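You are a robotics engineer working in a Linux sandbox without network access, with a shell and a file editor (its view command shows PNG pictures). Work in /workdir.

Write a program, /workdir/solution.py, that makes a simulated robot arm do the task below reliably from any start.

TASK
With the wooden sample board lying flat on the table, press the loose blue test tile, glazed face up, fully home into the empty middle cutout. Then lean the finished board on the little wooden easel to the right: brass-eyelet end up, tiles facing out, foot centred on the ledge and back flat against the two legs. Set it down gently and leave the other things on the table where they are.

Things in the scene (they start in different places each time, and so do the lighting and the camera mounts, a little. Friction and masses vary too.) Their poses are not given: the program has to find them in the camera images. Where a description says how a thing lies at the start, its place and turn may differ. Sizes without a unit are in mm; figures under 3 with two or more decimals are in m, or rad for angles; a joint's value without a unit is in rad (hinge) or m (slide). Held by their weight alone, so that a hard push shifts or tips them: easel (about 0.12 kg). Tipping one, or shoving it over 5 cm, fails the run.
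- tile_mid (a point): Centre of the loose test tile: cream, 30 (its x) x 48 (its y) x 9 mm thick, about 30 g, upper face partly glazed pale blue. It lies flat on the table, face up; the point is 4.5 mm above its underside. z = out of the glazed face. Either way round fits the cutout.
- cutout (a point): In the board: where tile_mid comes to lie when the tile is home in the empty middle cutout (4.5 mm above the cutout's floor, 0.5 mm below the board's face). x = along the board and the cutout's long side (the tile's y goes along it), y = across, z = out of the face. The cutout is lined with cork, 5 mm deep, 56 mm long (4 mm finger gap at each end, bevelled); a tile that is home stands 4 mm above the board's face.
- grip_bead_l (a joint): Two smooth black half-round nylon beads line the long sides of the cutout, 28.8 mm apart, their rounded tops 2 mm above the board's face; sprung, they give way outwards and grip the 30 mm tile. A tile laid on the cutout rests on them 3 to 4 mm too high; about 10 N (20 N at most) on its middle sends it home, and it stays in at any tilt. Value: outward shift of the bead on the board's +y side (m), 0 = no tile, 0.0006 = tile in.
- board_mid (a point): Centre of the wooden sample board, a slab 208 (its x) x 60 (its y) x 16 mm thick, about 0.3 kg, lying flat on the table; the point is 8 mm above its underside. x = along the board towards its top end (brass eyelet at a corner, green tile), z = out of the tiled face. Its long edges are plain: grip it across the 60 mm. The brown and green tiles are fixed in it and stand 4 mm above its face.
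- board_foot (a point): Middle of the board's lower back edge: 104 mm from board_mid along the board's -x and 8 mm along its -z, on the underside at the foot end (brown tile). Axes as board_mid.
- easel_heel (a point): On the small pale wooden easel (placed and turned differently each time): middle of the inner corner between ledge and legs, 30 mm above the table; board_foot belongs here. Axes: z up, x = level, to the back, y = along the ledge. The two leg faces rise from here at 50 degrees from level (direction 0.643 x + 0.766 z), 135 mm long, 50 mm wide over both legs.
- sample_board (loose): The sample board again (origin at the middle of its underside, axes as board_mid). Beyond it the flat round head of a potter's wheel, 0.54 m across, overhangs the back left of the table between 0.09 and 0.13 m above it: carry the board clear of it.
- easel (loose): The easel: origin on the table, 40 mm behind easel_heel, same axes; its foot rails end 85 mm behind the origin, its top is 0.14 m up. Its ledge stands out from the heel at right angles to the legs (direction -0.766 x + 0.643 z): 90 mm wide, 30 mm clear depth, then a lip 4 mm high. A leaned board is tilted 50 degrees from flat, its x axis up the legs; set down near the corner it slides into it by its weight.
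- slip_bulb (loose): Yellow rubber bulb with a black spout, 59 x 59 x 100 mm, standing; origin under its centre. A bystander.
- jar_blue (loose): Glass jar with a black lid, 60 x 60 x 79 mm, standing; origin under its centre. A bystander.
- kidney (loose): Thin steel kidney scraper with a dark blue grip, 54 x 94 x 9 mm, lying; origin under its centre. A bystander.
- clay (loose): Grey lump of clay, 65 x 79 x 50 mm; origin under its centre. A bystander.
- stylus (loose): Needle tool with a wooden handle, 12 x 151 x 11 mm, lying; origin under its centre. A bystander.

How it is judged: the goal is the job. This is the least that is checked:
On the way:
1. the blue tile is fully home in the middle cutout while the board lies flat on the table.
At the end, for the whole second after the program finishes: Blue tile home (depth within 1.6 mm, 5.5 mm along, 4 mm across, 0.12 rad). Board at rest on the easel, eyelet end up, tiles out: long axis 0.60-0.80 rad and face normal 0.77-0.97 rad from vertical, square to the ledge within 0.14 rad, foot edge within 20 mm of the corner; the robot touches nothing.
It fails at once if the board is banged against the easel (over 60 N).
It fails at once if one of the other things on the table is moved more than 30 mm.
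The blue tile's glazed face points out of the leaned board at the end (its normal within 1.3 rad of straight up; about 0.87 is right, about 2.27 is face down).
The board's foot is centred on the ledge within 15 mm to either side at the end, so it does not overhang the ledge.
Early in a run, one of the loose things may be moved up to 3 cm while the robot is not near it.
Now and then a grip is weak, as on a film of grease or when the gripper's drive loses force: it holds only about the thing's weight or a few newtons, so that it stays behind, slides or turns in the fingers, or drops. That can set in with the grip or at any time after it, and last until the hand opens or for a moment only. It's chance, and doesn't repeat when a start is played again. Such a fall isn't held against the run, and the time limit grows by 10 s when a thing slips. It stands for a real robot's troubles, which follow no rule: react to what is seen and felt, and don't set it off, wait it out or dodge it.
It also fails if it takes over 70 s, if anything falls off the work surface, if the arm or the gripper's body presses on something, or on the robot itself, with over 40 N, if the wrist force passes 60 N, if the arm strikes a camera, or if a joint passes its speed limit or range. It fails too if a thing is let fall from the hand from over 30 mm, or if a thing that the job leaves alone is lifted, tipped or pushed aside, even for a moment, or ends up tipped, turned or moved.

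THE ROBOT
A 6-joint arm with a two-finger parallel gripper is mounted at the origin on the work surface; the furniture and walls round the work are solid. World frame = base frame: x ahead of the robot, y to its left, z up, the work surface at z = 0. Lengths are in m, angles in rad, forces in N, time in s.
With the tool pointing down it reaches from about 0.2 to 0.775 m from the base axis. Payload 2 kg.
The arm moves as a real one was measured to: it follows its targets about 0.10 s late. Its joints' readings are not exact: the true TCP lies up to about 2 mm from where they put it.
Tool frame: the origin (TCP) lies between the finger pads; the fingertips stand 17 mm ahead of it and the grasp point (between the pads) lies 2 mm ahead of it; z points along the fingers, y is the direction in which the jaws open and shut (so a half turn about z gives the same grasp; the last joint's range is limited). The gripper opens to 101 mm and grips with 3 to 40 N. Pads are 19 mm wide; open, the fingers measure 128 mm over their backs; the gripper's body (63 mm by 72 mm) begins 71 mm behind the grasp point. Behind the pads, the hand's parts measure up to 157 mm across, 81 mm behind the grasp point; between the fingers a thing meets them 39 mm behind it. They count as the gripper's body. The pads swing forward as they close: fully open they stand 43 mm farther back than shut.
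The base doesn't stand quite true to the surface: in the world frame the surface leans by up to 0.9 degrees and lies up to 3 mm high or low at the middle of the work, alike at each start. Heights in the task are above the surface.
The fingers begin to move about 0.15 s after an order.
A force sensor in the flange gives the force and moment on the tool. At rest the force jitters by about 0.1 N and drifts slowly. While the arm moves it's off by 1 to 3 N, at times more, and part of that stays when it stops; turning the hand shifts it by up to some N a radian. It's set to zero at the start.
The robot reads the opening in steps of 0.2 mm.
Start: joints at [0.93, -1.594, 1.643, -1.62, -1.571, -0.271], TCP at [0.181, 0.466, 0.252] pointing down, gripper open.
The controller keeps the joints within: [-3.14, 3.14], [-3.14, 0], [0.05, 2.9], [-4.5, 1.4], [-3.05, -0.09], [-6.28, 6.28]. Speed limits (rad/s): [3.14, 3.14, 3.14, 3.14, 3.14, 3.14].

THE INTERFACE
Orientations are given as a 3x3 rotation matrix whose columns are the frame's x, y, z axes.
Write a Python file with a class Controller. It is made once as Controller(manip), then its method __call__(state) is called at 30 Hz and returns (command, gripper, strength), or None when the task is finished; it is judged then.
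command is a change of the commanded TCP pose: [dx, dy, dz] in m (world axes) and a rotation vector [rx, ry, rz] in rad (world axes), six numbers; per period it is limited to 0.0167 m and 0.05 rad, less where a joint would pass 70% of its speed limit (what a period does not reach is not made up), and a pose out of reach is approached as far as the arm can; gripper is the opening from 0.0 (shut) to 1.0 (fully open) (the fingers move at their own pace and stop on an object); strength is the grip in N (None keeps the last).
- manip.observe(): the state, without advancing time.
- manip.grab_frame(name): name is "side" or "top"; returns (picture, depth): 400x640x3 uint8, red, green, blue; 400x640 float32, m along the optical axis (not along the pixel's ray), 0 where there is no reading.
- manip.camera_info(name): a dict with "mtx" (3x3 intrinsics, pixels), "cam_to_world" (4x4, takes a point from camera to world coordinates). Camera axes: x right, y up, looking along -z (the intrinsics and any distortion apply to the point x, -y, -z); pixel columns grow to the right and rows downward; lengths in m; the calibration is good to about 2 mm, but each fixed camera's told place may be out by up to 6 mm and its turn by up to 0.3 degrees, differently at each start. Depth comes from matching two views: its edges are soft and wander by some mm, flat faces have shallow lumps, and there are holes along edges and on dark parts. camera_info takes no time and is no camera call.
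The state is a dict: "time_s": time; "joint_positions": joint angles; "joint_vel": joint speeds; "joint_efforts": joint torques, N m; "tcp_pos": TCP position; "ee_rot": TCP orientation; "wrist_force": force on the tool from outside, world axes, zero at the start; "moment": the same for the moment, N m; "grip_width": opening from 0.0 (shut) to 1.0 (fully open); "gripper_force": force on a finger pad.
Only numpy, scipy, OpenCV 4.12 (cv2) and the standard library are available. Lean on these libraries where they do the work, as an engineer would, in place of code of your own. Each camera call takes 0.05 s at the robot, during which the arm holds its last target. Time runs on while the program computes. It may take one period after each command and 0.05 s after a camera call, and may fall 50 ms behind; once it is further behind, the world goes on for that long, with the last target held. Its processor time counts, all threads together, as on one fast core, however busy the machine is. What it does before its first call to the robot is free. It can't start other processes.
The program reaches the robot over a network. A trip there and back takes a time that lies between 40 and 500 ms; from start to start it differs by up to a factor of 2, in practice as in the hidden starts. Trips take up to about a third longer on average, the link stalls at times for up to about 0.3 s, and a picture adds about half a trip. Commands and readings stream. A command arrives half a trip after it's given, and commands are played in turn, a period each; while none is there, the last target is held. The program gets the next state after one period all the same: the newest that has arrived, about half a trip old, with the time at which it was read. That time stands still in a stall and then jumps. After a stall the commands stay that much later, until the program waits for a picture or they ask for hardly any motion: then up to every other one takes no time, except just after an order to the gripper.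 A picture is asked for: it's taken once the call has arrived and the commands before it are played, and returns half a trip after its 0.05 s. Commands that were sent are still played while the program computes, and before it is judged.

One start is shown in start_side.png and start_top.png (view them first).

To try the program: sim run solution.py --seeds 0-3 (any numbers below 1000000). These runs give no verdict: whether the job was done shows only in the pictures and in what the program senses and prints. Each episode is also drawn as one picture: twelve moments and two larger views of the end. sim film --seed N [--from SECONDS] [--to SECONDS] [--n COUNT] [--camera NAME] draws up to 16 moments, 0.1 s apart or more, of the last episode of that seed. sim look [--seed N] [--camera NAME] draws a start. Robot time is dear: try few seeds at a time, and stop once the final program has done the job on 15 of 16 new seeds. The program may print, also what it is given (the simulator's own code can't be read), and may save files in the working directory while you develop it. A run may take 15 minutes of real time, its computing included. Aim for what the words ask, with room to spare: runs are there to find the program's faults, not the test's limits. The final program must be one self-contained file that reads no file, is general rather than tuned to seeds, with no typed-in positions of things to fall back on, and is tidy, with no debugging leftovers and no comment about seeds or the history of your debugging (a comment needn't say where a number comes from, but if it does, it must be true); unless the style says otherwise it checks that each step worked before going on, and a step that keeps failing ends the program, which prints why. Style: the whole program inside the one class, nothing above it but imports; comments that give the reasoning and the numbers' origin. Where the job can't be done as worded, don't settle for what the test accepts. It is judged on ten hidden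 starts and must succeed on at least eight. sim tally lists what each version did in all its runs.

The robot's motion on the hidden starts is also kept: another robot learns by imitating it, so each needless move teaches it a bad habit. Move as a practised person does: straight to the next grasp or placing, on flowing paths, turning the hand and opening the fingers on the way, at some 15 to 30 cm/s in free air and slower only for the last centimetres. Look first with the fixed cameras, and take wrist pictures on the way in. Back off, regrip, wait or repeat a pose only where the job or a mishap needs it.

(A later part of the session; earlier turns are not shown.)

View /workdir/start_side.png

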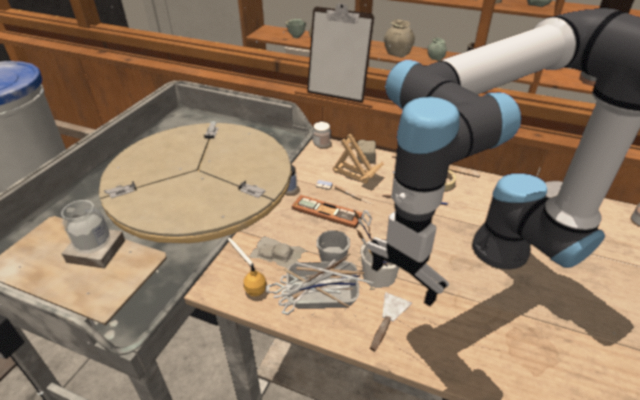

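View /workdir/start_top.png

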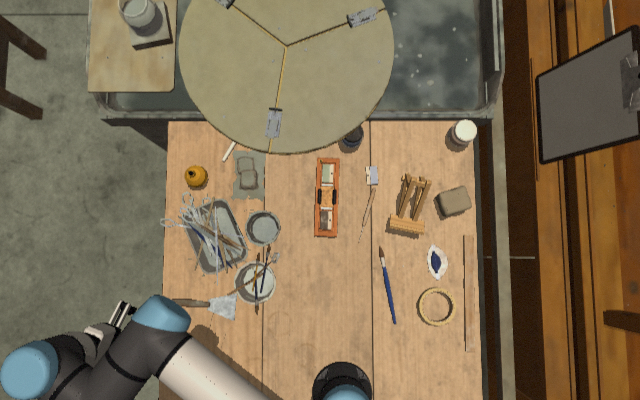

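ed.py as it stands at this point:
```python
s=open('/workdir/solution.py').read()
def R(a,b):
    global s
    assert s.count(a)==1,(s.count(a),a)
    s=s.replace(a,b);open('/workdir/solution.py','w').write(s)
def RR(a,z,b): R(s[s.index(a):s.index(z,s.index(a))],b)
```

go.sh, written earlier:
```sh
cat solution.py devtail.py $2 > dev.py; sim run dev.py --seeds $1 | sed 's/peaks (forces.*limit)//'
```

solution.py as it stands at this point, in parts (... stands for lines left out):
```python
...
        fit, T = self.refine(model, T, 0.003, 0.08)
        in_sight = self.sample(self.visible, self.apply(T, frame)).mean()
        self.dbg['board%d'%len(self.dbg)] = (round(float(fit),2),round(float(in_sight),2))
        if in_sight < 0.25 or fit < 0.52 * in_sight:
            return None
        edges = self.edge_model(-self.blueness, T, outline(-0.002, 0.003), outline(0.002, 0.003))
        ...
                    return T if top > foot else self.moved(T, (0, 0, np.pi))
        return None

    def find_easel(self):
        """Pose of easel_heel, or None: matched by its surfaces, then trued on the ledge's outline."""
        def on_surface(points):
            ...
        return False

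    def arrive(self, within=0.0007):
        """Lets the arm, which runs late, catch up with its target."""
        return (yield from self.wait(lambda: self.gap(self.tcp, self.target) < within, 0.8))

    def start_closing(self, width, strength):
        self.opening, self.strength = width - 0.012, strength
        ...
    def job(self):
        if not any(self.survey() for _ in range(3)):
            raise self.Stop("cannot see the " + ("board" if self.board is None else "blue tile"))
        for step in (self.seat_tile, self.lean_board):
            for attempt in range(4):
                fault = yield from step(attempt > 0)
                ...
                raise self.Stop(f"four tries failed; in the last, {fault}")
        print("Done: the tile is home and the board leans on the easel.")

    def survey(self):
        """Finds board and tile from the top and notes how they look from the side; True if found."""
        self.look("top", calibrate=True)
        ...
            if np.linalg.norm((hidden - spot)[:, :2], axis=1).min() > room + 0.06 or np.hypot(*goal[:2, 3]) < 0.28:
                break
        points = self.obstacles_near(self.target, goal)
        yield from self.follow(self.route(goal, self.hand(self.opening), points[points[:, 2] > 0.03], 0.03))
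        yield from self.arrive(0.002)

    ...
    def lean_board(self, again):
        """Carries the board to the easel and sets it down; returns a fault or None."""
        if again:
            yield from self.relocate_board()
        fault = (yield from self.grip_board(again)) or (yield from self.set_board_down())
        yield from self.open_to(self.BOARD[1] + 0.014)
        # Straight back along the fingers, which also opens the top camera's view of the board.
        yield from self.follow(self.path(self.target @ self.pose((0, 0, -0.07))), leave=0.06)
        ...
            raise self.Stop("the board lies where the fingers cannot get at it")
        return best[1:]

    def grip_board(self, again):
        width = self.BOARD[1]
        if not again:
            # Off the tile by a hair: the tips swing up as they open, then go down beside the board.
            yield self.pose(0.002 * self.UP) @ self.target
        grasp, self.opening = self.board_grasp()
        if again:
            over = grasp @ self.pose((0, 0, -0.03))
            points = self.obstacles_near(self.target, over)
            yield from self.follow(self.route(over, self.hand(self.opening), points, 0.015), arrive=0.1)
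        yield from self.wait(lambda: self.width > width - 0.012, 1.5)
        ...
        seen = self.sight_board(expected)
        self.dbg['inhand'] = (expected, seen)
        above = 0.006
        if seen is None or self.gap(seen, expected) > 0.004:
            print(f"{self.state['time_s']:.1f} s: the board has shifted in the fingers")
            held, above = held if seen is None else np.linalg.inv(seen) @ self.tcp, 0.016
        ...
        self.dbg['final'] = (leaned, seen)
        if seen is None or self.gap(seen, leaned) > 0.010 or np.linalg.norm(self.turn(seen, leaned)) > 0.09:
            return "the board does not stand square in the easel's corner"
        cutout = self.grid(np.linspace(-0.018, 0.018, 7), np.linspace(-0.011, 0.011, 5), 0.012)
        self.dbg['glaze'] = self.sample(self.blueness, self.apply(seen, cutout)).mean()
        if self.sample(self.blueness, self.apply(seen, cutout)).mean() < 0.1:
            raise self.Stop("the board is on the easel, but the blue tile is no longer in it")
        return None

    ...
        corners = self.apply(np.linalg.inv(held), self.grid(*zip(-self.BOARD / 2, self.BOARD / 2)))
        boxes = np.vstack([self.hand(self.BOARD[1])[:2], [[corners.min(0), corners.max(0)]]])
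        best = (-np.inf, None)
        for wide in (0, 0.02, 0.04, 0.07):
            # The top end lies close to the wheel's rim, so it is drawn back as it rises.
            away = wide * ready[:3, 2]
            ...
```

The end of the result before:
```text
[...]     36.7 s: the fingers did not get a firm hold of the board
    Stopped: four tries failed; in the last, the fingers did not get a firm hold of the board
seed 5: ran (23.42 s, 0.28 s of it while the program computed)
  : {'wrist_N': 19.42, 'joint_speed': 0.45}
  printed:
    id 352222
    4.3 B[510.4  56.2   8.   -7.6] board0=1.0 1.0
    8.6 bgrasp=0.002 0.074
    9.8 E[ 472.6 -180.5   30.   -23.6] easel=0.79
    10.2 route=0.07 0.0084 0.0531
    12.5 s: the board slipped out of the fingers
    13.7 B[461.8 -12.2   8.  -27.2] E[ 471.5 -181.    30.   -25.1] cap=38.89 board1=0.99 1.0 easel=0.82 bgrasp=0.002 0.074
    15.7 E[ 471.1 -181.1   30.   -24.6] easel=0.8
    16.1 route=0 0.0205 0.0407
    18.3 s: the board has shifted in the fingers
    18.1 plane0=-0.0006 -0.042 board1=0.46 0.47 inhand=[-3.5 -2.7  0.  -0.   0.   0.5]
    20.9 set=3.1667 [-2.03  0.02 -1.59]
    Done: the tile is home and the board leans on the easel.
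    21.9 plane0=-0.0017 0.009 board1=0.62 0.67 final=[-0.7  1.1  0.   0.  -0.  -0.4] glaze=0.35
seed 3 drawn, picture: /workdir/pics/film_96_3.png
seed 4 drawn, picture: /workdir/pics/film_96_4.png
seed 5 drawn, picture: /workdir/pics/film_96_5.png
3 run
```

View /workdir/pics/film_93_0.png

View /workdir/pics/film_96_4.png

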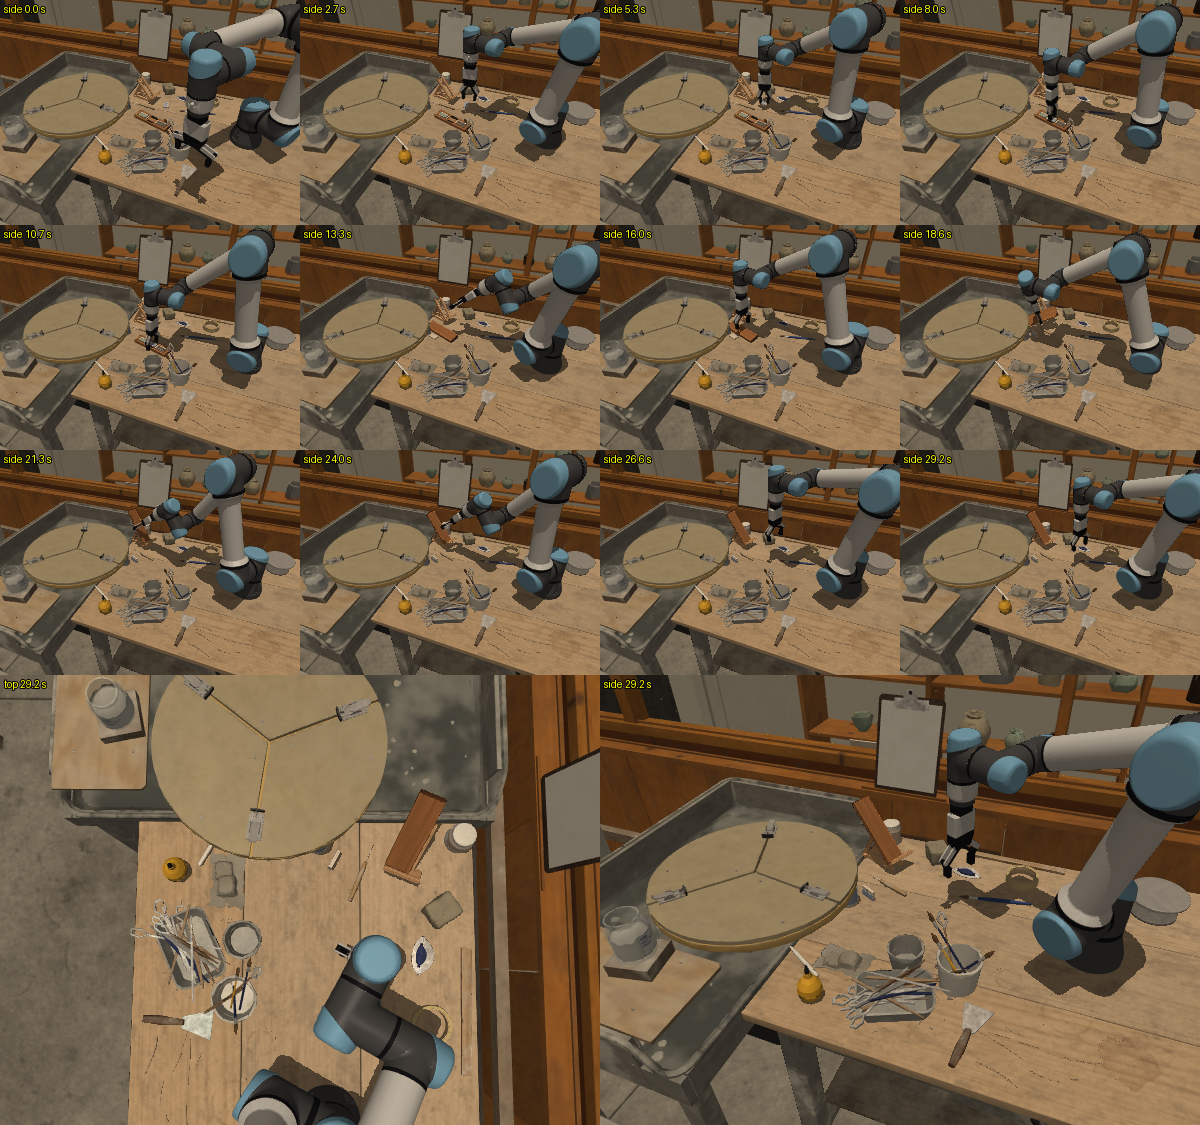

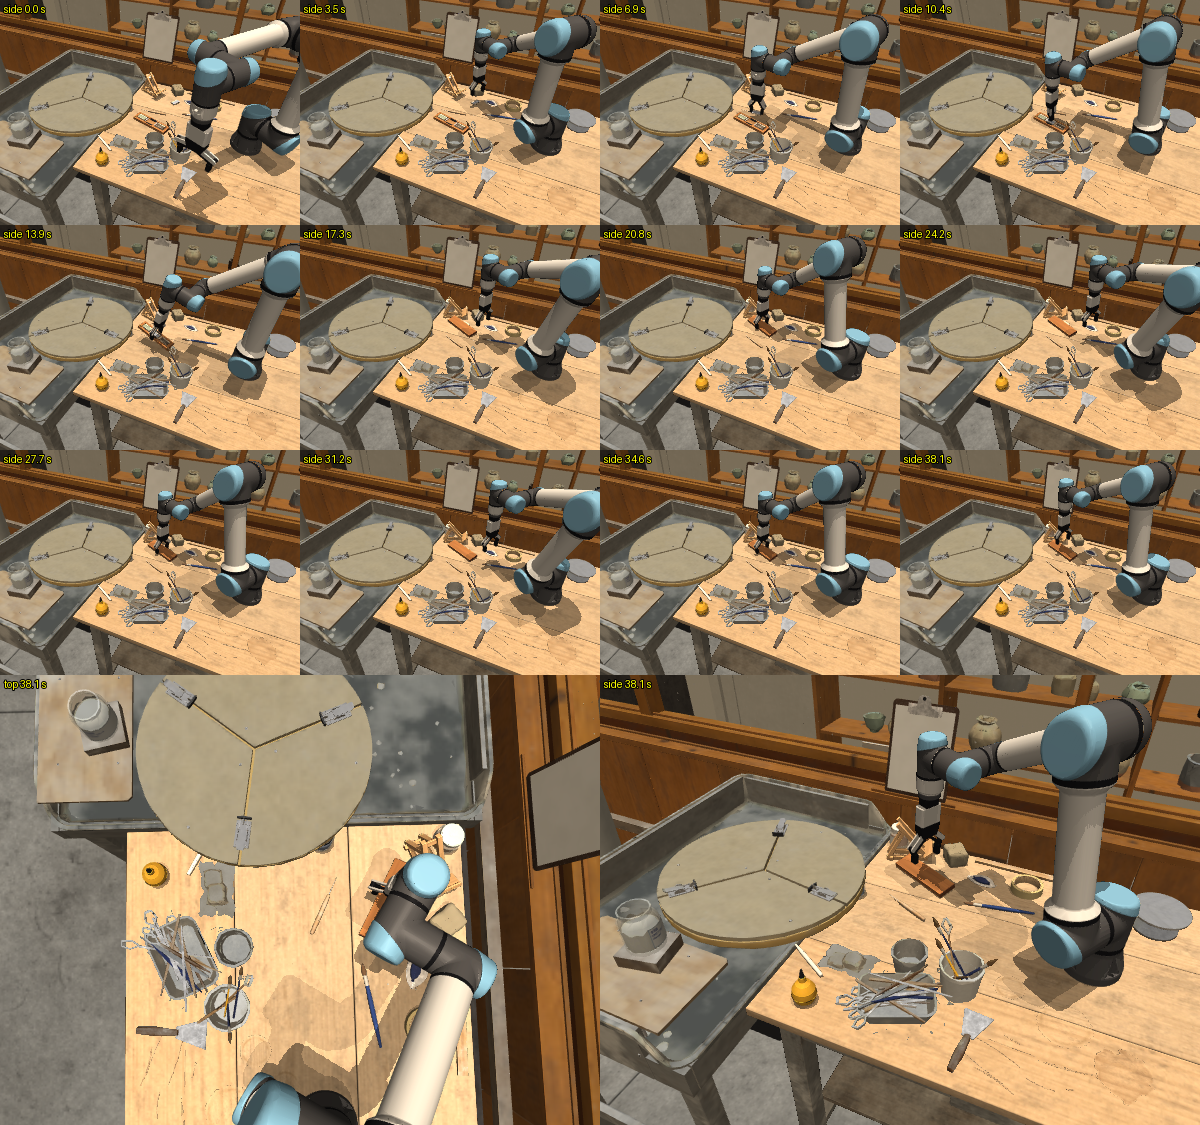

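```bash
cd /workdir; python3 - <<'E'
from ed import R,RR
R("        if in_sight < 0.25 or fit < 0.52 * in_sight:","        # Face down, with no tiles showing, it scores 0.6 at most.\n        if in_sight < 0.25 or fit < 0.7 * in_sight:")
R('''        """Lets the arm, which runs late, catch up with its target."""
        return (yield from self.wait(lambda: self.gap(self.tcp, self.target) < within, 0.8))
''','''        """Lets the arm, which runs late, catch up with its target in free air."""
        if not (yield from self.wait(lambda: self.gap(self.tcp, self.target) < within, 1.5)):
            # The controller cut a step short and does not make that up, so the rest is asked for again.
            goal, self.target = self.target, self.tcp
            yield from self.follow(self.path(goal), arrive=0.04)
            yield from self.wait(lambda: self.gap(self.tcp, goal) < within, 1.0)
''')
R("points[points[:, 2] > 0.03], 0.03))","points[points[:, 2] > 0.03], 0.03), 0.2)")
R("self.gap(seen, expected) > 0.004","self.gap(seen, expected) > 0.0055")
R("for wide in (0, 0.02, 0.04, 0.07):","for wide in (0, 0.02, 0.04, 0.07, 0.12):")
R('''        if again:
            yield from self.relocate_board()
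        fault = (yield from self.grip_board(again))''','''        from_afar = again
        if again:
            yield from self.relocate_board()
            if not self.holds_tile(self.board):
                if self.board[2, 3] > 0.01:
                    raise self.Stop("the tile has come out and the board no longer lies flat")
                self.tile, from_afar = self.board.copy(), False
                yield from self.persist(lambda _: self.seat_tile(True))
        fault = (yield from self.grip_board(from_afar))''')
R("""    def grip_board(self, again):
        width = self.BOARD[1]
        if not again:""",'''    def grip_board(self, from_afar):
        """Grips the board, coming straight from the press or, after a mishap, from afar."""
        width = self.BOARD[1]
        if not from_afar:''')
R("        if again:\n            over = grasp","        if from_afar:\n            over = grasp")
RR("        for step in (self.seat_tile","    def survey",'''        yield from self.persist(self.seat_tile)
        yield from self.persist(self.lean_board)
        print("Done: the tile is home and the board leans on the easel.")

    def persist(self, step):
        """Runs step(again) until it reports no fault, four times at most."""
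        for attempt in range(4):
            fault = yield from step(attempt > 0)
            if fault is None:
                return
            print(f"{self.state['time_s']:.1f} s: {fault}")
        raise self.Stop(f"four tries failed; in the last, {fault}")

''')
RR("        cutout = self.grid(np.linspace(-0.018","            raise self.Stop(\"the board is on","        if not self.holds_tile(seen):\n")
R("    def find_easel",'''    def holds_tile(self, board):
        """Whether the cutout shows the tile (blueness about +0.4) rather than its cork (below 0)."""
        cutout = self.grid(np.linspace(-0.018, 0.018, 7), np.linspace(-0.011, 0.011, 5), 0.012)
        return self.sample(self.blueness, self.apply(board, cutout)).mean() > 0.1

    def find_easel''')
E
cp solution.py work.py; sed -i 's#/workdir/solution.py#/workdir/work.py#g' ed.py; sed -i 's/cat solution.py/cat work.py/' go.sh; grep -v 'self\.dbg' work.py > solution.py; cat solution.py | sed -n '1,215p;440,700p'
```

```bash
cd /workdir; sed -n '700,1000p' solution.py; awk 'length>120' solution.py
```

```text
import itertools
from types import SimpleNamespace

import cv2
import numpy as np
from scipy import ndimage
from scipy.interpolate import BSpline
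from scipy.optimize import minimize
from scipy.spatial.transform import Rotation


class Controller:
    """Presses the blue tile into the sample board, then leans the board on the easel.

    Poses are 4x4 matrices in the table frame: the base frame levelled so that the work
    surface is z = 0. The job is a generator that yields one TCP target per period.
    """

    class Stop(Exception):
        """A step keeps failing or cannot be done."""

    DT = 1 / 30
    UP = np.array([0.0, 0.0, 1.0])

    # The robot's mounting, found by touching the bare table at five places: the surface's
    # lean (rotation vector) and its height under the base.
    TABLE_LEAN = (-0.0105, 0.001, 0.0)
    TABLE_HEIGHT = -0.002
    # Middle of the blue wrist cap's outline from the TCP, hand pointing down, in axes that turn
    # with joint 1. Fitted to top pictures of the arm in known poses, then trimmed so that a tile
    # centred by the jaws is seen where the TCP was.
    CAP = np.array([-0.0024, 0.0025, 0.356])
    CAP_RADIUS = 0.038

    # Sizes from the task.
    TILE = np.array([0.030, 0.048, 0.009])
    BOARD = np.array([0.208, 0.060, 0.016])
    LEAN = np.radians(50)
    LEG = np.array([np.cos(LEAN), 0, np.sin(LEAN)])
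    LEDGE = np.array([-np.sin(LEAN), 0, np.cos(LEAN)])
    HEEL_HEIGHT = 0.030

    # The gripper: full opening, and how far the shut fingertips stand ahead of the TCP.
    STROKE = 0.101
    TIP = 0.017
    # Fingertips above the underside of what they grip. The tile comes to rest 3.5 mm below the
    # beads' tops, so the tips stay just clear of them; on the board they stay clear of the legs.
    TILE_TIP_GAP = 0.0035
    BOARD_TIP_GAP = 0.0025
    # Grips that hold many times the weight, yet let a thing slide before anything is strained.
    TILE_GRIP = 12
    BOARD_GRIP = 22

    def __init__(self, manip):
        cv2.setNumThreads(1)
        self.manip = manip
        self.to_table = np.linalg.inv(self.pose((0, 0, self.TABLE_HEIGHT), self.TABLE_LEAN))
        self.cameras = {name: self.make_camera(manip.camera_info(name)) for name in ("top", "side")}
        self.calibrated = False
        self.scene_depth = np.full((400, 640), 3, np.float32)
        self.read(manip.observe())
        self.target = self.tcp
        self.opening, self.strength = self.STROKE, self.TILE_GRIP
        self.board = self.tile = self.easel = None
        # The side camera has its own error, so it is only ever compared with its own earlier view.
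        self.side_tile = self.side_board = None
        self.steps = self.job()

    def __call__(self, state):
        self.read(state)
        try:
            target = next(self.steps)
        except StopIteration:
            return None
        except self.Stop as why:
            print("Stopped:", why)
            return None
        change = np.array([target[:3, 3] - self.target[:3, 3], self.turn(self.target, target)])
        self.target = target
        return (change @ self.to_table[:3, :3]).ravel(), self.opening / self.STROKE, self.strength

    def read(self, state):
        tcp = self.pose(state["tcp_pos"])
        tcp[:3, :3] = state["ee_rot"]
        self.state = state
        self.tcp = self.to_table @ tcp
        self.force = self.to_table[:3, :3] @ state["wrist_force"]
        self.width = state["grip_width"] * self.STROKE

    # ------------------------------------------------------------------ geometry

    @staticmethod
    def pose(pos=(0, 0, 0), rotvec=(0, 0, 0)):
        T = np.eye(4)
        T[:3, :3] = cv2.Rodrigues(np.array(rotvec, float))[0]
        T[:3, 3] = pos
        return T

    @staticmethod
    def apply(T, points):
        return np.asarray(points) @ T[:3, :3].T + T[:3, 3]

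    @staticmethod
    def grid(*axes):
        return np.stack(np.meshgrid(*axes, indexing="ij"), -1).reshape(-1, len(axes)).astype(float)

    @staticmethod
    def turn(A, B):
        """Rotation vector, in table axes, from pose A to pose B."""
        return Rotation.from_matrix(B[:3, :3] @ A[:3, :3].T).as_rotvec()

    @staticmethod
    def gap(A, B):
        return np.linalg.norm(A[:3, 3] - B[:3, 3])

    def rim(self, size, out, z, step):
        """Points along the sides of a centred rectangle, set `out` outside them."""
        a, b = size[0] / 2, size[1] / 2
        xs, ys = (np.linspace(-h + 0.003, h - 0.003, int(2 * h / step) + 1) for h in (a, b))
        return np.vstack([self.grid(xs, [-b - out, b + out], z),
                          self.grid([-a - out, a + out], ys, z)])

    # ------------------------------------------------------------------ camera

    def make_camera(self, info):
        v, u = np.mgrid[:400, :640].astype(np.float32)
        (fx, _, cx), (_, fy, cy) = np.array(info["mtx"])[:2].tolist()
        return SimpleNamespace(pose=self.to_table @ info["cam_to_world"], focal=(-fx, fy), centre=(cx, cy),
                               rays=np.dstack([(u - cx) / fx, (cy - v) / fy, -np.ones_like(u)]), levelled=False)

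    def project(self, points):
        c = (points - self.camera.pose[:3, 3]) @ self.camera.pose[:3, :3]
        return c[..., :2] / c[..., 2:] * self.camera.focal + self.camera.centre

    def sample(self, image, points):
        uv = self.project(points).astype(np.float32)
        values = cv2.remap(image, uv.reshape(-1, uv.shape[-2], 2), None, cv2.INTER_LINEAR)
        return values.reshape(uv.shape[:-1])

    def look(self, name, calibrate=False):
        """Takes a picture and turns it into the point cloud and colour maps the finders use.

        A top picture also renews the obstacles; what the arm hides is kept from earlier ones.
        To `calibrate`, the hand must be still and pointing down.
        """
        self.camera = self.cameras[name]
        picture, depth = self.manip.grab_frame(name)
        self.read(self.manip.observe())
        rgb = picture.astype(np.float32)
        # Holes lie along edges: fill them with the nearest surface around, the safe side.
        depth = np.where(depth > 0, depth, np.float32(3))
        depth = np.where(depth < 3, depth, cv2.erode(depth, np.ones((3, 3))))
        local = self.camera.rays * depth[..., None]
        if not self.camera.levelled:
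            self.level_camera(local[::3, ::3].reshape(-1, 3))
        if calibrate:
            self.shift_camera(rgb, depth)
        self.cloud = cv2.transform(local, self.camera.pose[:3])
        x, y, self.height = cv2.split(self.cloud)
        self.smooth_height = cv2.GaussianBlur(self.height, (0, 0), 1)
        radius = cv2.magnitude(x, y)
        self.in_reach = (x > 0.15) & (radius > 0.2) & (radius < 0.775)
        # Whatever is above 0.26 m is the arm; the hand below that is drawn in from its pose.
        arm = cv2.dilate(np.uint8(self.height > 0.26), np.ones((3, 3)))
        for low, high in self.hand(self.width):
            corners = self.apply(self.tcp, self.grid(*zip(low, high)))
            if corners[:, 2].min() < 0.26:
                cv2.fillConvexPoly(arm, cv2.convexHull(np.int32(self.project(corners).round())), 1)
        self.visible = (1 - cv2.dilate(arm, np.ones((3, 3)))).astype(np.float32)
        if name == "top":
            clear = cv2.erode(self.visible, np.ones((9, 9))) > 0
            self.scene_depth[clear] = cv2.medianBlur(depth, 3)[clear]
            scene = cv2.transform(self.camera.rays * self.scene_depth[..., None], self.camera.pose[:3])
            # 5 mm is below the needle tool's handle; what noise reaches that high is only specks.
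            raised = (scene[..., 2] > 0.005) & (scene[..., 0] > 0.15) & (scene[..., 0] < 0.85)
            _, labels, stats, _ = cv2.connectedComponentsWithStats(np.uint8(raised), connectivity=4)
            self.obstacles = scene[raised & (stats[:, cv2.CC_STAT_AREA] > 15)[labels]]

        # Colours are taken relative to the bare table, which cancels the lighting. Blueness then
        # ignores shadows: about 0 on the table, +0.5 on the glaze, +0.2 on the tile's cream strip,
        # -0.25 on the easel and -0.5 on the board's wood.
        bare = (self.in_reach & (abs(self.height) < 0.003))[::4, ::4]
        r, g, b = cv2.split(rgb / np.median(rgb[::4, ::4][bare], axis=0))
        self.brightness = (r + g + b) / 3 + 0.05
        self.blueness = (b - r) / self.brightness
        # Paleness sets both the glaze and the cream off against the table.
        self.paleness = b - 0.5 * r

    def level_camera(self, local):
        """Corrects the camera's told tilt and height so that the table is at z = 0."""
        for band in (0.02, 0.008, 0.005, 0.005, 0.005):
            p = self.apply(self.camera.pose, local)
            p = p[(abs(p[:, 2]) < band) & (np.hypot(p[:, 0], p[:, 1]) < 0.68)]
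            foot = self.camera.pose[:3, 3] * [1, 1, 0]
            a, b, c = np.linalg.lstsq(np.c_[p[:, :2] - foot[:2], np.ones(len(p))], p[:, 2], rcond=None)[0]
            self.camera.pose[:3, :3] = self.pose(rotvec=(-b, a, 0))[:3, :3] @ self.camera.pose[:3, :3]
            self.camera.pose[2, 3] -= c
        self.camera.levelled = True

    def shift_camera(self, rgb, depth):
        """Corrects the camera's told place by where it sees the robot's own blue wrist cap.

        As told, it may be a centimetre out at the table, and the beads catch only about 4 mm.
        """
        base = self.pose(self.tcp[:3, 3], (0, 0, self.state["joint_positions"][0]))
        cap = self.apply(base, self.CAP)
        expected = self.project(cap)
        u, v = np.round(expected).astype(int) - 45
        if self.tcp[2, 2] > -0.999 or min(u, v) < 0 or u + 90 > rgb.shape[1] or v + 90 > rgb.shape[0]:
            return
        r, g, b = cv2.split(cv2.GaussianBlur(rgb[v:v + 90, u:u + 90], (0, 0), 0.6) + 4)
        tint = (g + b) / (2 * r)
        # The cut lies between the cap's tint and that of the grey wrist beside it, nearer the
        # grey because glare can wash out one side of the cap.
        distance = (self.camera.pose[:3, 3] - cap) @ self.camera.pose[:3, 2]
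        guesses = [self.pose((*points[:, :2].mean(0), self.HEEL_HEIGHT)) for points in self.blobs(mask, 50, 500)]
        x, y, a = self.grid([-0.008, 0, 0.008], [-0.008, 0, 0.008], np.arange(0, 2 * np.pi, 0.1)).T
        _, T = self.search(surfaces(4), guesses, np.c_[x - 0.07 * np.cos(a), y - 0.07 * np.sin(a), a])
        if T is None:
            return None
        model = surfaces(12)
        fit, T = self.refine(model, T, 0.005, 0.05)
        legs_in_sight = self.sample(self.visible, self.apply(T, model[0][1])).mean()
        if fit < 0.64 or legs_in_sight < 0.7:
            return None
        # Depth edges wander, so the colour edges have the last word. Seen from above, the ledge
        # with its lip and its own thickness reaches from the heel to 33 mm before it.
        inside, outside = (self.rim((0.033, 0.090), out, 0, 0.004) - [0.0165, 0, 0] for out in (-0.0025, 0.0025))
        for points in (inside, outside):
            points[:, 2] = np.interp(points[:, 0], [-0.033, -0.025, 0], [0.017, 0.021, 0])
        # In a washed-out picture the ledge's shadow looks as yellow as the ledge, but it is not raised.
        wood = 3 * np.clip(self.height, 0, 0.04) - self.blueness
        trued = self.refine(self.edge_model(wood, T, inside, outside), T, 0.002, 0.05)[1]
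        return trued if self.gap(trued, T) < 0.007 else T

    # ------------------------------------------------------------------ the hand and its paths

    def tip_reach(self, width):
        """How far the fingertips stand ahead of the TCP at an opening.

        They swing on links; 55 mm with a 3 mm offset fits table touches at five openings.
        """
        return self.TIP - np.sqrt(0.055 ** 2 - 0.003 ** 2) + np.sqrt(0.055 ** 2 - (width / 2 + 0.003) ** 2)

    def hand(self, width):
        """The hand as boxes (low corner, high corner) in the tool frame: fingers, links, body, wrist."""
        tip, back, knuckle = self.tip_reach(width), width / 2 + 0.0135, width / 2 + 0.028
        return np.array([[(-0.010, -back, tip - 0.030), (0.010, back, tip)],
                         [(-0.016, -knuckle, -0.090), (0.016, knuckle, tip - 0.030)],
                         [(-0.032, -0.036, -0.170), (0.032, 0.036, -0.069)],
                         [(-0.042, -0.042, -0.270), (0.042, 0.042, -0.170)]])

    def hand_on(self, thing, height, width, yaw=0.0):
        """The hand facing down a thing's z, its fingertips `height` along that axis."""
        return thing @ self.pose((0, 0, height + self.tip_reach(width)), (0, 0, yaw)) @ self.pose(rotvec=(np.pi, 0, 0))

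    def upright(self, hand):
        """The hand in the same place and heading, pointing straight down."""
        return self.pose(hand[:3, 3], (0, 0, np.arctan2(-hand[0, 1], hand[1, 1]))) @ self.pose(rotvec=(0, np.pi, 0))

    def least_turn(self, poses):
        return min(poses, key=lambda T: np.linalg.norm(self.turn(self.target, T)))

    def obstacles_near(self, a, b, skip=None, size=None):
        """Obstacle points around the way from pose a to pose b, without the thing at `skip`."""
        ends = np.array([a[:2, 3], b[:2, 3]])
        p = self.obstacles
        p = p[((p[:, :2] > ends.min(0) - 0.13) & (p[:, :2] < ends.max(0) + 0.13)).all(1)]
        return p if skip is None else self.without(p, skip, size)

    def without(self, points, T, size):
        # The margin takes in the thing's soft depth edges.
        return points[(abs(self.apply(np.linalg.inv(T), points)) > size / 2 + [0.007, 0.007, 0.012]).any(1)]

    def clearance(self, T, boxes, points):
        """Least distance from the boxes, carried at T, to the points; negative inside."""
        p = ((points - T[:3, 3]) @ T[:3, :3]).T
        return min(np.maximum(low[:, None] - p, p - high[:, None]).max(0).min(initial=1) for low, high in boxes)

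    def route(self, goal, boxes, points, margin, turn_by=0.85):
        """The lowest smooth arc from the target to `goal` that keeps `margin` from the points.

        It leaves and arrives along the fingers. Near an end that is itself tighter than the
        margin, the room needed shrinks to what that end has.
        """
        start = self.target
        ends = [(T, self.clearance(T, boxes, points) - 0.002) for T in (start, goal)]

        def spare(T):
            needed = min(margin, *(room + 0.2 * max(self.gap(T, end) - 0.05, 0) for end, room in ends))
            return self.clearance(T, boxes, points) - needed

        best = (-np.inf, None)
        for height in min(start[2, 3], goal[2, 3]) + np.array([0.045, 0.07, 0.1, 0.14, 0.2]):
            out, back = (-T[:3, 2] * max(height - T[2, 3], 0) for T in (start, goal))
            via = [T[:3, 3] + rise for T, rise in ((start, out), (goal, back)) if rise.any()]
            path = self.path(goal, via, (0.15 * out.any(), turn_by if back.any() else 1))
            least = min(spare(path(s)) for s in np.linspace(0.05, 0.95, 19))
            if least > best[0]:
                best = (least, path)
            if least >= 0:
                break
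        return best[1]

    def path(self, goal, via=(), turning=(0, 1)):
        """A function from 0..1 to poses: a spline from the target to `goal`, drawn towards the
        `via` points, on which the hand turns within the `turning` interval."""
        start = self.target
        control = np.array([start[:3, 3], *via, goal[:3, 3]])
        k = min(2, len(control) - 1)
        spline = BSpline(np.r_[[0] * k, np.linspace(0, 1, len(control) - k + 1), [1] * k], control, k)
        turn = self.turn(start, goal)

        def at(s):
            share = min(max((s - turning[0]) / (turning[1] - turning[0]), 0), 1)
            T = self.pose(rotvec=turn * share ** 2 * (3 - 2 * share)) @ start
            T[:3, 3] = spline(s)
            return T
        return at

    def follow(self, path, speed=0.28, leave=0.28, arrive=0.28, alarm=None):
        """Plays a path, easing in and out; returns False if `alarm` cut it short.

        `leave` and `arrive` are the speeds at its ends. Turning is held to 1.3 rad/s, inside
        the 0.05 rad a period that the controller accepts.
        """
        s = np.linspace(0, 1, 61)
        poses = np.array([path(x) for x in s])
        step = np.linalg.norm(np.diff(poses[:, :3, 3], axis=0), axis=1)
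        angle = np.linalg.norm(np.diff(poses[:, :3, :3], axis=0), axis=(1, 2)) / np.sqrt(2)
        done = np.cumsum(step) - step / 2
        heading = np.diff(poses[:, :3, 3], axis=0) / (step[:, None] + 1e-9)
        bend_radius = step / (np.linalg.norm(np.gradient(heading, axis=0), axis=1) + 1e-9)
        # Bends are taken at 1.5 m/s^2, and the speed changes by no more than 5 cm/s a centimetre.
        pace = np.clip(np.sqrt(1.5 * bend_radius), 0.04, speed)
        pace[[0, -1]] = np.minimum(pace[[0, -1]], [leave, arrive])
        pace = (pace + 5 * abs(done - done[:, None])).min(1)
        clock = np.r_[0, np.cumsum(np.hypot(step / pace, angle / 1.3) + 1e-6)]
        # Smoothing a constant pace with a 0.3 s window gives the ease at both ends.
        ticks = np.convolve(np.ones(int(clock[-1] / self.DT) + 1), np.hanning(11)[1:-1])
        for x in np.interp(np.cumsum(ticks) / ticks.sum() * clock[-1], clock, s):
            if alarm is not None and alarm():
                return False
            yield path(x)
        return True

    def wait(self, until, longest):
        """Holds the target until a condition is met, for at most `longest` seconds."""
        for _ in range(int(longest / self.DT)):
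            if until():
                return True
            yield self.target
        return False

    def arrive(self, within=0.0007):
        """Lets the arm, which runs late, catch up with its target in free air."""
        if not (yield from self.wait(lambda: self.gap(self.tcp, self.target) < within, 1.5)):
            # The controller cut a step short and does not make that up, so the rest is asked for again.
            goal, self.target = self.target, self.tcp
            yield from self.follow(self.path(goal), arrive=0.04)
            yield from self.wait(lambda: self.gap(self.tcp, goal) < within, 1.0)

    def start_closing(self, width, strength):
        self.opening, self.strength = width - 0.012, strength
        yield self.target

    def gripped(self, width):
        """Waits for the closing fingers; True if they stop at the thing's width."""
        def holding():
            return abs(self.width - width) < 0.0015 and self.state["gripper_force"] > 0.7 * self.strength

        def settled():
            return holding() or self.width < width - 0.006

        if not (yield from self.wait(settled, 0.9)):
            # The pads report a feeble or skewed grip: take hold afresh before lifting.
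            yield from self.open_to(width + 0.008)
            yield from self.start_closing(width, self.strength)
            yield from self.wait(settled, 1.2)
        return abs(self.width - width) < 0.002

    def open_to(self, width):
        self.opening = width
        yield from self.wait(lambda: self.width > width - 0.003, 1.2)

    def feel_down(self, distance, lead, enough):
        """Lowers the hand until enough(upward force), by `distance` at most; returns that force.

        Readings come late and the arm is stiff (about 20 N for each millimetre that it is held
        off its target), so the force is bounded by never leading the last reading by over `lead`.
        """
        start, zero, travel, force = self.target, self.force[2], 0.0, 0.0
        for _ in range(int((2 + distance / 0.004) / self.DT)):
            force = self.force[2] - zero
            reached = start[2, 3] - self.tcp[2, 3]
            if enough(force) or reached > distance - 0.0003:
                break
            travel = min(travel + 0.012 * self.DT, distance, max(reached + lead, 0))
            yield self.pose(-travel * self.UP) @ start
        return force

    # ------------------------------------------------------------------ the job

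    def job(self):
        if not any(self.survey() for _ in range(3)):
            raise self.Stop("cannot see the " + ("board" if self.board is None else "blue tile"))
        yield from self.persist(self.seat_tile)
        yield from self.persist(self.lean_board)
        print("Done: the tile is home and the board leans on the easel.")

    def persist(self, step):
        """Runs step(again) until it reports no fault, four times at most."""
        for attempt in range(4):
            fault = yield from step(attempt > 0)
            if fault is None:
                return
            print(f"{self.state['time_s']:.1f} s: {fault}")
        raise self.Stop(f"four tries failed; in the last, {fault}")

    def survey(self):
        """Finds board and tile from the top and notes how they look from the side; True if found."""
        self.look("top", calibrate=True)
        board = None if self.board is None else self.track_board(self.board, (0.035, 0.035))
        board = self.find_board() if board is None else board
        if board is None:
            return False
        self.board = board
        tile = self.find_tile()
        if tile is None:
            return False
        self.tile = tile
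        self.look("side")
        self.side_tile = self.track_tile(tile, 0.024) if tile[2, 3] < self.BOARD[2] else None
        # The board's upper third, with a margin, is what neither the hand nor the clutter hides.
        patch = self.apply(board, self.grid(np.arange(0.035, 0.12, 0.004), np.arange(-0.042, 0.043, 0.006), 0.008))
        self.side_board = SimpleNamespace(points=patch, looks=self.sample(self.blueness, patch), pose=board.copy())
        return True

    def stand_aside(self, spot, room):
        """Draws the hand back, upright, until the top camera sees `room` around a spot."""
        bearing = np.arctan2(-spot[1], -spot[0])
        way = np.array([np.cos(bearing), np.sin(bearing), 0])
        goal, eye = self.upright(self.target), self.cameras["top"].pose[:3, 3]
        for back in np.arange(0.05, 0.4, 0.01):
            goal[:3, 3] = spot * [1, 1, 0] + back * way + 0.12 * self.UP
            # Gripper body and wrist cap each hide a disc of about 60 mm radius on the table.
            parts = goal[:3, 3] + np.outer([0.07, self.CAP[2]], self.UP)
            hidden = eye + (parts - eye) * eye[2] / (eye[2] - parts[:, 2:])
            if np.linalg.norm((hidden - spot)[:, :2], axis=1).min() > room + 0.06 or np.hypot(*goal[:2, 3]) < 0.28:
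                break
        points = self.obstacles_near(self.target, goal)
        yield from self.follow(self.route(goal, self.hand(self.opening), points[points[:, 2] > 0.03], 0.03), 0.2)
        yield from self.arrive(0.002)

    # ---- the tile

    def tile_grasp(self):
        """The (hand pose, tile width, opening) that grips the tile with room around the hand.

        Across the tile is best: the jaws centre it between the beads and already stand right
        for the board. A narrow opening, or a grip by its ends, off its middle or aslant is for
        tight corners, and each costs some millimetres of the room it wins (8 mm is ample).
        """
        points = self.obstacles_near(self.tile, self.tile, self.tile, self.TILE)
        points = points[np.linalg.norm((points - self.tile[:3, 3])[:, :2], axis=1) < 0.06 + 0.5 * points[:, 2]]
        if self.tile[2, 3] > self.BOARD[2]:
            points = self.without(points, self.board, self.BOARD)
        best = (-np.inf,)
        for tilt, shift, (width, yaw, slide), play in itertools.product(
                [0, -0.2, 0.2, -0.4, 0.4], [0, -0.5, 0.5, -1, 1],
                [(self.TILE[0], np.pi / 2, 0.012), (self.TILE[1], 0, 0.005)], [0.018, 0.011]):
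            cost = 0.002 * (play < 0.015) + 0.0025 * (yaw == 0) + 0.002 * abs(shift) + 0.015 * abs(tilt)
            if 0.008 - cost <= best[0]:
                continue
            # Aslant, it is the lower corner of the 19 mm wide tips that keeps the gap.
            height = self.TILE_TIP_GAP - self.TILE[2] / 2 + 0.0095 * abs(np.sin(tilt))
```

```text
            height = self.TILE_TIP_GAP - self.TILE[2] / 2 + 0.0095 * abs(np.sin(tilt))
            tips = self.moved(self.tile, (0, 0, yaw)) @ self.pose((shift * slide, 0, height), (0, tilt, 0))
            hand = self.least_turn([self.hand_on(tips, 0, width, half) for half in (0, np.pi)])
            # Open fingers swing down as they shut: check them at the depth they end at.
            boxes = self.hand(width + play)
            boxes[0, 1, 2] = self.tip_reach(width)
            value = min(self.clearance(hand, boxes, points), 0.008) - cost
            if value > best[0]:
                best = (value, hand, width, width + play)
        return best[1:]

    def seat_tile(self, again):
        """Picks the tile up, lays it on the beads and presses it home; returns a fault or None."""
        # The second case is a tile that the arm's start pose hides from the side camera.
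        if again or self.side_tile is None:
            for room in (0.07, 0.2):
                yield from self.stand_aside(self.tile[:3, 3], room)
                if self.survey():
                    break
            else:
                raise self.Stop("cannot see the board and the blue tile lying face up")
        lie = np.linalg.inv(self.board) @ self.tile
        if not (abs(lie[0, 3]) < 0.005 and abs(lie[1, 3]) < 0.0025 and abs(lie[0, 0]) < 0.1):
            fault = (yield from self.reach_tile()) or (yield from self.lay_tile())
            if fault:
                return fault
        return (yield from self.press_tile())

    def reach_tile(self):
        """Brings the open hand over the tile and takes the last look before gripping it."""
        grasp, _, self.opening = self.tile_grasp()
        over = self.upright(grasp @ self.pose((0, 0, -0.06)))
        points = self.obstacles_near(self.target, over)
        points = points[points[:, 2] > 0.03]
        while self.clearance(over, self.hand(self.opening), points) < 0.003 and over[2, 3] < 0.18:
            over[2, 3] += 0.015
        yield from self.follow(self.route(over, self.hand(self.opening), points, 0.035), arrive=0.15)
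        yield from self.arrive(0.004)

        # Sighted here, the wrist cap calibrates the top camera where it matters. The hand hides the
        # tile from it, so the side camera tells whether the tile has been moved in the meantime.
        self.look("top", calibrate=True)
        if not self.calibrated:
            return "the top camera did not find the wrist cap"
        if self.side_tile is not None:
            self.look("side")
            now = self.track_tile(self.side_tile, 0.036)
            if now is None:
                return "the tile is no longer where it was"
            # The hand's shadow alone can shift the side sighting by 4 mm.
            if self.gap(now, self.side_tile) > 0.006:
                self.obstacles = self.without(self.obstacles, self.tile, self.TILE)
                self.tile = self.pose((now - self.side_tile)[:3, 3]) @ self.tile
        return None

    def lay_tile(self):
        """Grips the tile and lays it on the beads."""
        grasp, width, self.opening = self.tile_grasp()
        line_up = [self.apply(grasp, (0, 0, -back)) for back in (0.055, 0.03)]
        yield from self.follow(self.path(grasp, line_up, (0, 0.5)), arrive=0.03)
        yield from self.start_closing(width, self.TILE_GRIP)
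        # While the fingers shut, the top camera checks on the board, which may have been moved.
        self.look("top")
        board = self.track_board(self.board, (0.035, 0.035))
        self.board = self.board if board is None else board
        if not (yield from self.gripped(width)):
            yield from self.open_to(width + 0.011)
            return "the fingers missed the tile"

        held = np.linalg.inv(self.tile) @ grasp

        def laid(height):
            # On the beads the tile's middle is up to 4 mm above home, which is 0.5 mm below the face.
            on_beads = self.board @ self.pose((0, 0, self.BOARD[2] / 2 + 0.004 + height))
            return self.least_turn([self.moved(on_beads, (0, 0, a)) @ held for a in (np.pi / 2, -np.pi / 2)])

        def slipped():
            return self.width < width - 0.002

        corners = self.apply(np.linalg.inv(held), self.grid(*zip(-self.TILE / 2, self.TILE / 2)))
        boxes = np.vstack([self.hand(width), [[corners.min(0), corners.max(0)]]])
        over = laid(0.018)
        points = self.obstacles_near(grasp, over, self.tile, self.TILE)
        # The lowest arc already clears whatever lies flat on the table.
        path = self.route(over, boxes, points[points[:, 2] > 0.03], 0.012, 0.95)
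        if (yield from self.follow(path, leave=0.08, arrive=0.12, alarm=slipped)):
            self.recheck_board()
            yield from self.follow(self.path(laid(0), [laid(0.018)[:3, 3], laid(0.01)[:3, 3]], (0, 0.5)),
                                   arrive=0.02, alarm=slipped)
        lost = slipped()
        self.tile = self.tcp @ np.linalg.inv(held)
        yield from self.open_to(width + 0.006)
        return "the tile slipped out of the fingers" if lost else None

    def recheck_board(self):
        """With the hand over the cutout, the side camera tells if the board was moved at the last moment."""
        self.look("side")
        before = self.side_board
        known = (self.board - before.pose)[:3, 3]

        def likeness(shifts):
            now = self.sample(self.blueness, before.points + known + shifts[:, None])
            return cv2.matchTemplate(now, before.looks[None], cv2.TM_CCOEFF_NORMED).ravel()

        shift = np.zeros(3)
        for steps in (np.linspace(-0.032, 0.032, 13), np.linspace(-0.003, 0.003, 7)):
            shifts = shift + self.grid(steps, steps, 0)
            shift = shifts[likeness(shifts).argmax()]
        there, here = likeness(np.array([shift, 0 * shift]))
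        if np.linalg.norm(shift) > 0.005 and there > max(0.75, here + 0.05):
            self.board = self.pose(shift) @ self.board

    def press_tile(self):
        """Presses on the tile's middle with shut fingers; their final height tells if it is home."""
        home = self.BOARD[2] / 2 + 0.004
        above = self.least_turn([self.hand_on(self.board, home + 0.006, 0, half) for half in (0, np.pi)])
        # The fingers may shut, and the hand turn for the board, once the tips are above the tile.
        if self.gap(self.target, above) < 0.04:
            yield from self.follow(self.path(self.pose((0, 0, above[2, 3] - self.target[2, 3])) @ self.target))
        self.opening, self.strength = 0, 40
        yield from self.follow(self.path(above, [(*above[:2, 3], self.target[2, 3])]), arrive=0.04)
        yield from self.wait(lambda: self.width < 0.015, 1.5)
        yield from self.arrive()

        def proud():
            return self.tcp[2, 3] - self.TIP - self.board[2, 3] - home

        # 20 N is the most the beads need; less will do once the tile is down.
        force = yield from self.feel_down(0.009, 0.0015, lambda f: f > (12 if proud() < 0 else 22))
        # Without the tile the fingers would land on the beads, 2 mm lower, or between them.
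        if force > 12 and -0.0013 < proud() < 0.0004:
            return None
        fault = f"the tile is not home: the press ended {1000 * proud():+.1f} mm off at {force:.0f} N"
        yield from self.follow(self.path(self.pose(0.01 * self.UP) @ above))
        return fault

    # ---- the board

    def leaned(self):
        """Pose of board_mid when the board stands in the easel's corner."""
        return self.easel @ self.pose(rotvec=(0, -self.LEAN, 0)) @ self.pose(self.BOARD * [0.5, 0, 0.5])

    def lean_board(self, again):
        """Carries the board to the easel and sets it down; returns a fault or None."""
        from_afar = again
        if again:
            yield from self.relocate_board()
            if not self.holds_tile(self.board):
                if self.board[2, 3] > 0.01:
                    raise self.Stop("the tile has come out and the board no longer lies flat")
                self.tile, from_afar = self.board.copy(), False
                yield from self.persist(lambda _: self.seat_tile(True))
        fault = (yield from self.grip_board(from_afar)) or (yield from self.set_board_down())
        yield from self.open_to(self.BOARD[1] + 0.014)
        # Straight back along the fingers, which also opens the top camera's view of the board.
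        yield from self.follow(self.path(self.target @ self.pose((0, 0, -0.07))), leave=0.06)
        return fault or self.inspect()

    def relocate_board(self):
        """After a mishap: draws the hand out of the way and finds the board anew."""
        spot = self.apply(self.tcp, (0, 0, 0.07)) * [1, 1, 0]
        for room in (0.12, 0.25):
            yield from self.stand_aside(spot, room)
            self.look("top", calibrate=True)
            board = self.find_board()
            if board is not None:
                easel = self.find_easel()
                self.board, self.easel = board, self.easel if easel is None else easel
                return
        raise self.Stop("cannot see the board lying face up")

    def board_grasp(self):
        """The (hand pose, opening) that grips the board across its middle, or as near to that as
        the things beside it allow."""
        width = self.BOARD[1]
        points = self.obstacles_near(self.board, self.board, self.board, self.BOARD)
        # The plane of a propped board is known only from depth, so it is gripped less deep.
        height = self.BOARD_TIP_GAP - self.BOARD[2] / 2 + 0.002 * (self.board[2, 3] > 0.01)
        best = (-np.inf,)
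        for shift, play in itertools.product([0, -0.012, 0.012, -0.024, 0.024], [0.014, 0.008]):
            cost = 0.001 * (play < 0.01) + 0.15 * abs(shift)
            if 0.002 - cost > best[0]:
                spot = self.moved(self.board, (shift, 0, 0))
                hand = self.least_turn([self.hand_on(spot, height, width, half) for half in (0, np.pi)])
                value = min(self.clearance(hand, self.hand(width + play), points), 0.002) - cost
                best = max(best, (value, hand, width + play), key=lambda option: option[0])
        # Tilted away from the robot or far to a side, the wrist would have to reach over the clutter.
        if best[0] < -0.008 or self.board[0, 2] > 0.4 or abs(self.board[1, 2]) > 0.55:
            raise self.Stop("the board lies where the fingers cannot get at it")
        return best[1:]

    def grip_board(self, from_afar):
        """Grips the board, coming straight from the press or, after a mishap, from afar."""
        width = self.BOARD[1]
        if not from_afar:
            # Off the tile by a hair: the tips swing up as they open, then go down beside the board.
            yield self.pose(0.002 * self.UP) @ self.target
        grasp, self.opening = self.board_grasp()
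        if from_afar:
            over = grasp @ self.pose((0, 0, -0.03))
            points = self.obstacles_near(self.target, over)
            yield from self.follow(self.route(over, self.hand(self.opening), points, 0.015), arrive=0.1)
        yield from self.wait(lambda: self.width > width - 0.012, 1.5)
        yield from self.follow(self.path(grasp), arrive=0.04)

        # The easel is looked for while the fingers shut, as late as it is still in view.
        yield from self.start_closing(width, self.BOARD_GRIP)
        self.look("top")
        easel = self.find_easel()
        self.easel = self.easel if easel is None else easel
        if self.easel is None:
            return "the easel is not in view"
        return None if (yield from self.gripped(width)) else "the fingers did not get a firm hold of the board"

    def set_board_down(self):
        """Carries the gripped board over and lowers it until the easel takes its weight."""
        def slipped():
            return self.width < self.BOARD[1] - 0.002

        held = np.linalg.inv(self.board) @ self.target
        leaned = self.leaned()
        # 25 mm up the legs and 16 mm off them, the foot is well over the 4 mm lip.
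        path = self.board_route(leaned @ self.pose((0.025, 0, 0.016)), held)
        if not (yield from self.follow(path, 0.24, leave=0.06, arrive=0.08, alarm=slipped)):
            return "the board slipped out of the fingers"

        # A board that has slid or turned in the fingers is placed as it is now held, and as that
        # is less well known, the hand starts feeling for the ledge from higher up.
        self.look("top")
        expected = self.tcp @ np.linalg.inv(held)
        seen = self.sight_board(expected)
        above = 0.006
        if seen is None or self.gap(seen, expected) > 0.0055:
            print(f"{self.state['time_s']:.1f} s: the board has shifted in the fingers")
            held, above = held if seen is None else np.linalg.inv(seen) @ self.tcp, 0.016

        # Ledge and legs form a V. Straight down into it, the board loads the light easel without
        # pushing it along; 2.5 N is most of the board's weight.
        yield from self.follow(self.path(self.pose(above * self.UP) @ leaned @ held), 0.08, arrive=0.015)
        force = yield from self.feel_down(2 * above, 0.0012, lambda f: f > 2.5)
        # Giving up the target's lead takes the pressure off before the fingers open.
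        yield self.pose(0.0008 * self.UP) @ self.target
        return None

    def sight_board(self, expected):
        """The pose of a tilted board whose upper half is in view, or None.

        Depth gives its plane only to some 3 mm and 0.07 rad, so the expected plane is kept
        unless the depth clearly differs from it.
        """
        change = np.linalg.inv(expected) @ self.onto_face(expected)
        upper = np.array([0.06, 0, 0])
        rise, pitch = self.apply(change, upper)[2], -np.arcsin(change[2, 0])
        if abs(rise) > 0.0045 or abs(pitch) > 0.14:
            expected = (expected @ self.pose(upper + rise * self.UP, (0, pitch * (abs(pitch) > 0.1), 0))
                        @ self.pose(-upper))
        return self.track_board(expected, (0.025, 0.01))

    def inspect(self):
        """Checks the finished work from the top; returns a fault or None."""
        self.look("top")
        leaned = self.leaned()
        seen = self.sight_board(leaned)
        if seen is None or self.gap(seen, leaned) > 0.010 or np.linalg.norm(self.turn(seen, leaned)) > 0.09:
            return "the board does not stand square in the easel's corner"
        if not self.holds_tile(seen):
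            raise self.Stop("the board is on the easel, but the blue tile is no longer in it")
        return None

    def board_route(self, ready, held):
        """A path that lifts the board, tilts it on the way and brings it to the legs from the front.

        It swings wider and higher only if the wheel, the jar or the easel would come too close.
        """
        start, goal = self.target, ready @ held
        if self.gap(start, goal) < 0.05 and np.linalg.norm(self.turn(start, goal)) < 0.35:
            # It is on the easel already and only needs lifting and straightening.
            return self.path(goal, [start[:3, 3] + 0.025 * self.UP], (0.3, 1))
        points = self.obstacles_near(start, goal, self.board, self.BOARD + 0.004)[::2]
        corners = self.apply(np.linalg.inv(held), self.grid(*zip(-self.BOARD / 2, self.BOARD / 2)))
        boxes = np.vstack([self.hand(self.BOARD[1])[:2], [[corners.min(0), corners.max(0)]]])
        best = (-np.inf, None)
        for wide in (0, 0.02, 0.04, 0.07, 0.12):
            # The top end lies close to the wheel's rim, so it is drawn back as it rises.
            away = wide * ready[:3, 2]
            via = [self.apply(self.board, (-0.008, 0, 0.035)), self.apply(self.board, (-0.035, 0, 0.085)) + away,
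                   goal[:3, 3] + 0.04 * ready[:3, 2] + away]
            via[1] += 0.2 * (via[2] - via[1])
            path = self.path(goal, via, (0.12, 0.75))
            room = min(self.clearance(path(s), boxes, points) for s in np.linspace(0.25, 0.8, 12))
            # A wider swing has to buy some room to be worth it.
            if room - 0.08 * wide > best[0]:
                best = (room - 0.08 * wide, path)
            if room > 0.015:
                break
        return best[1]
```

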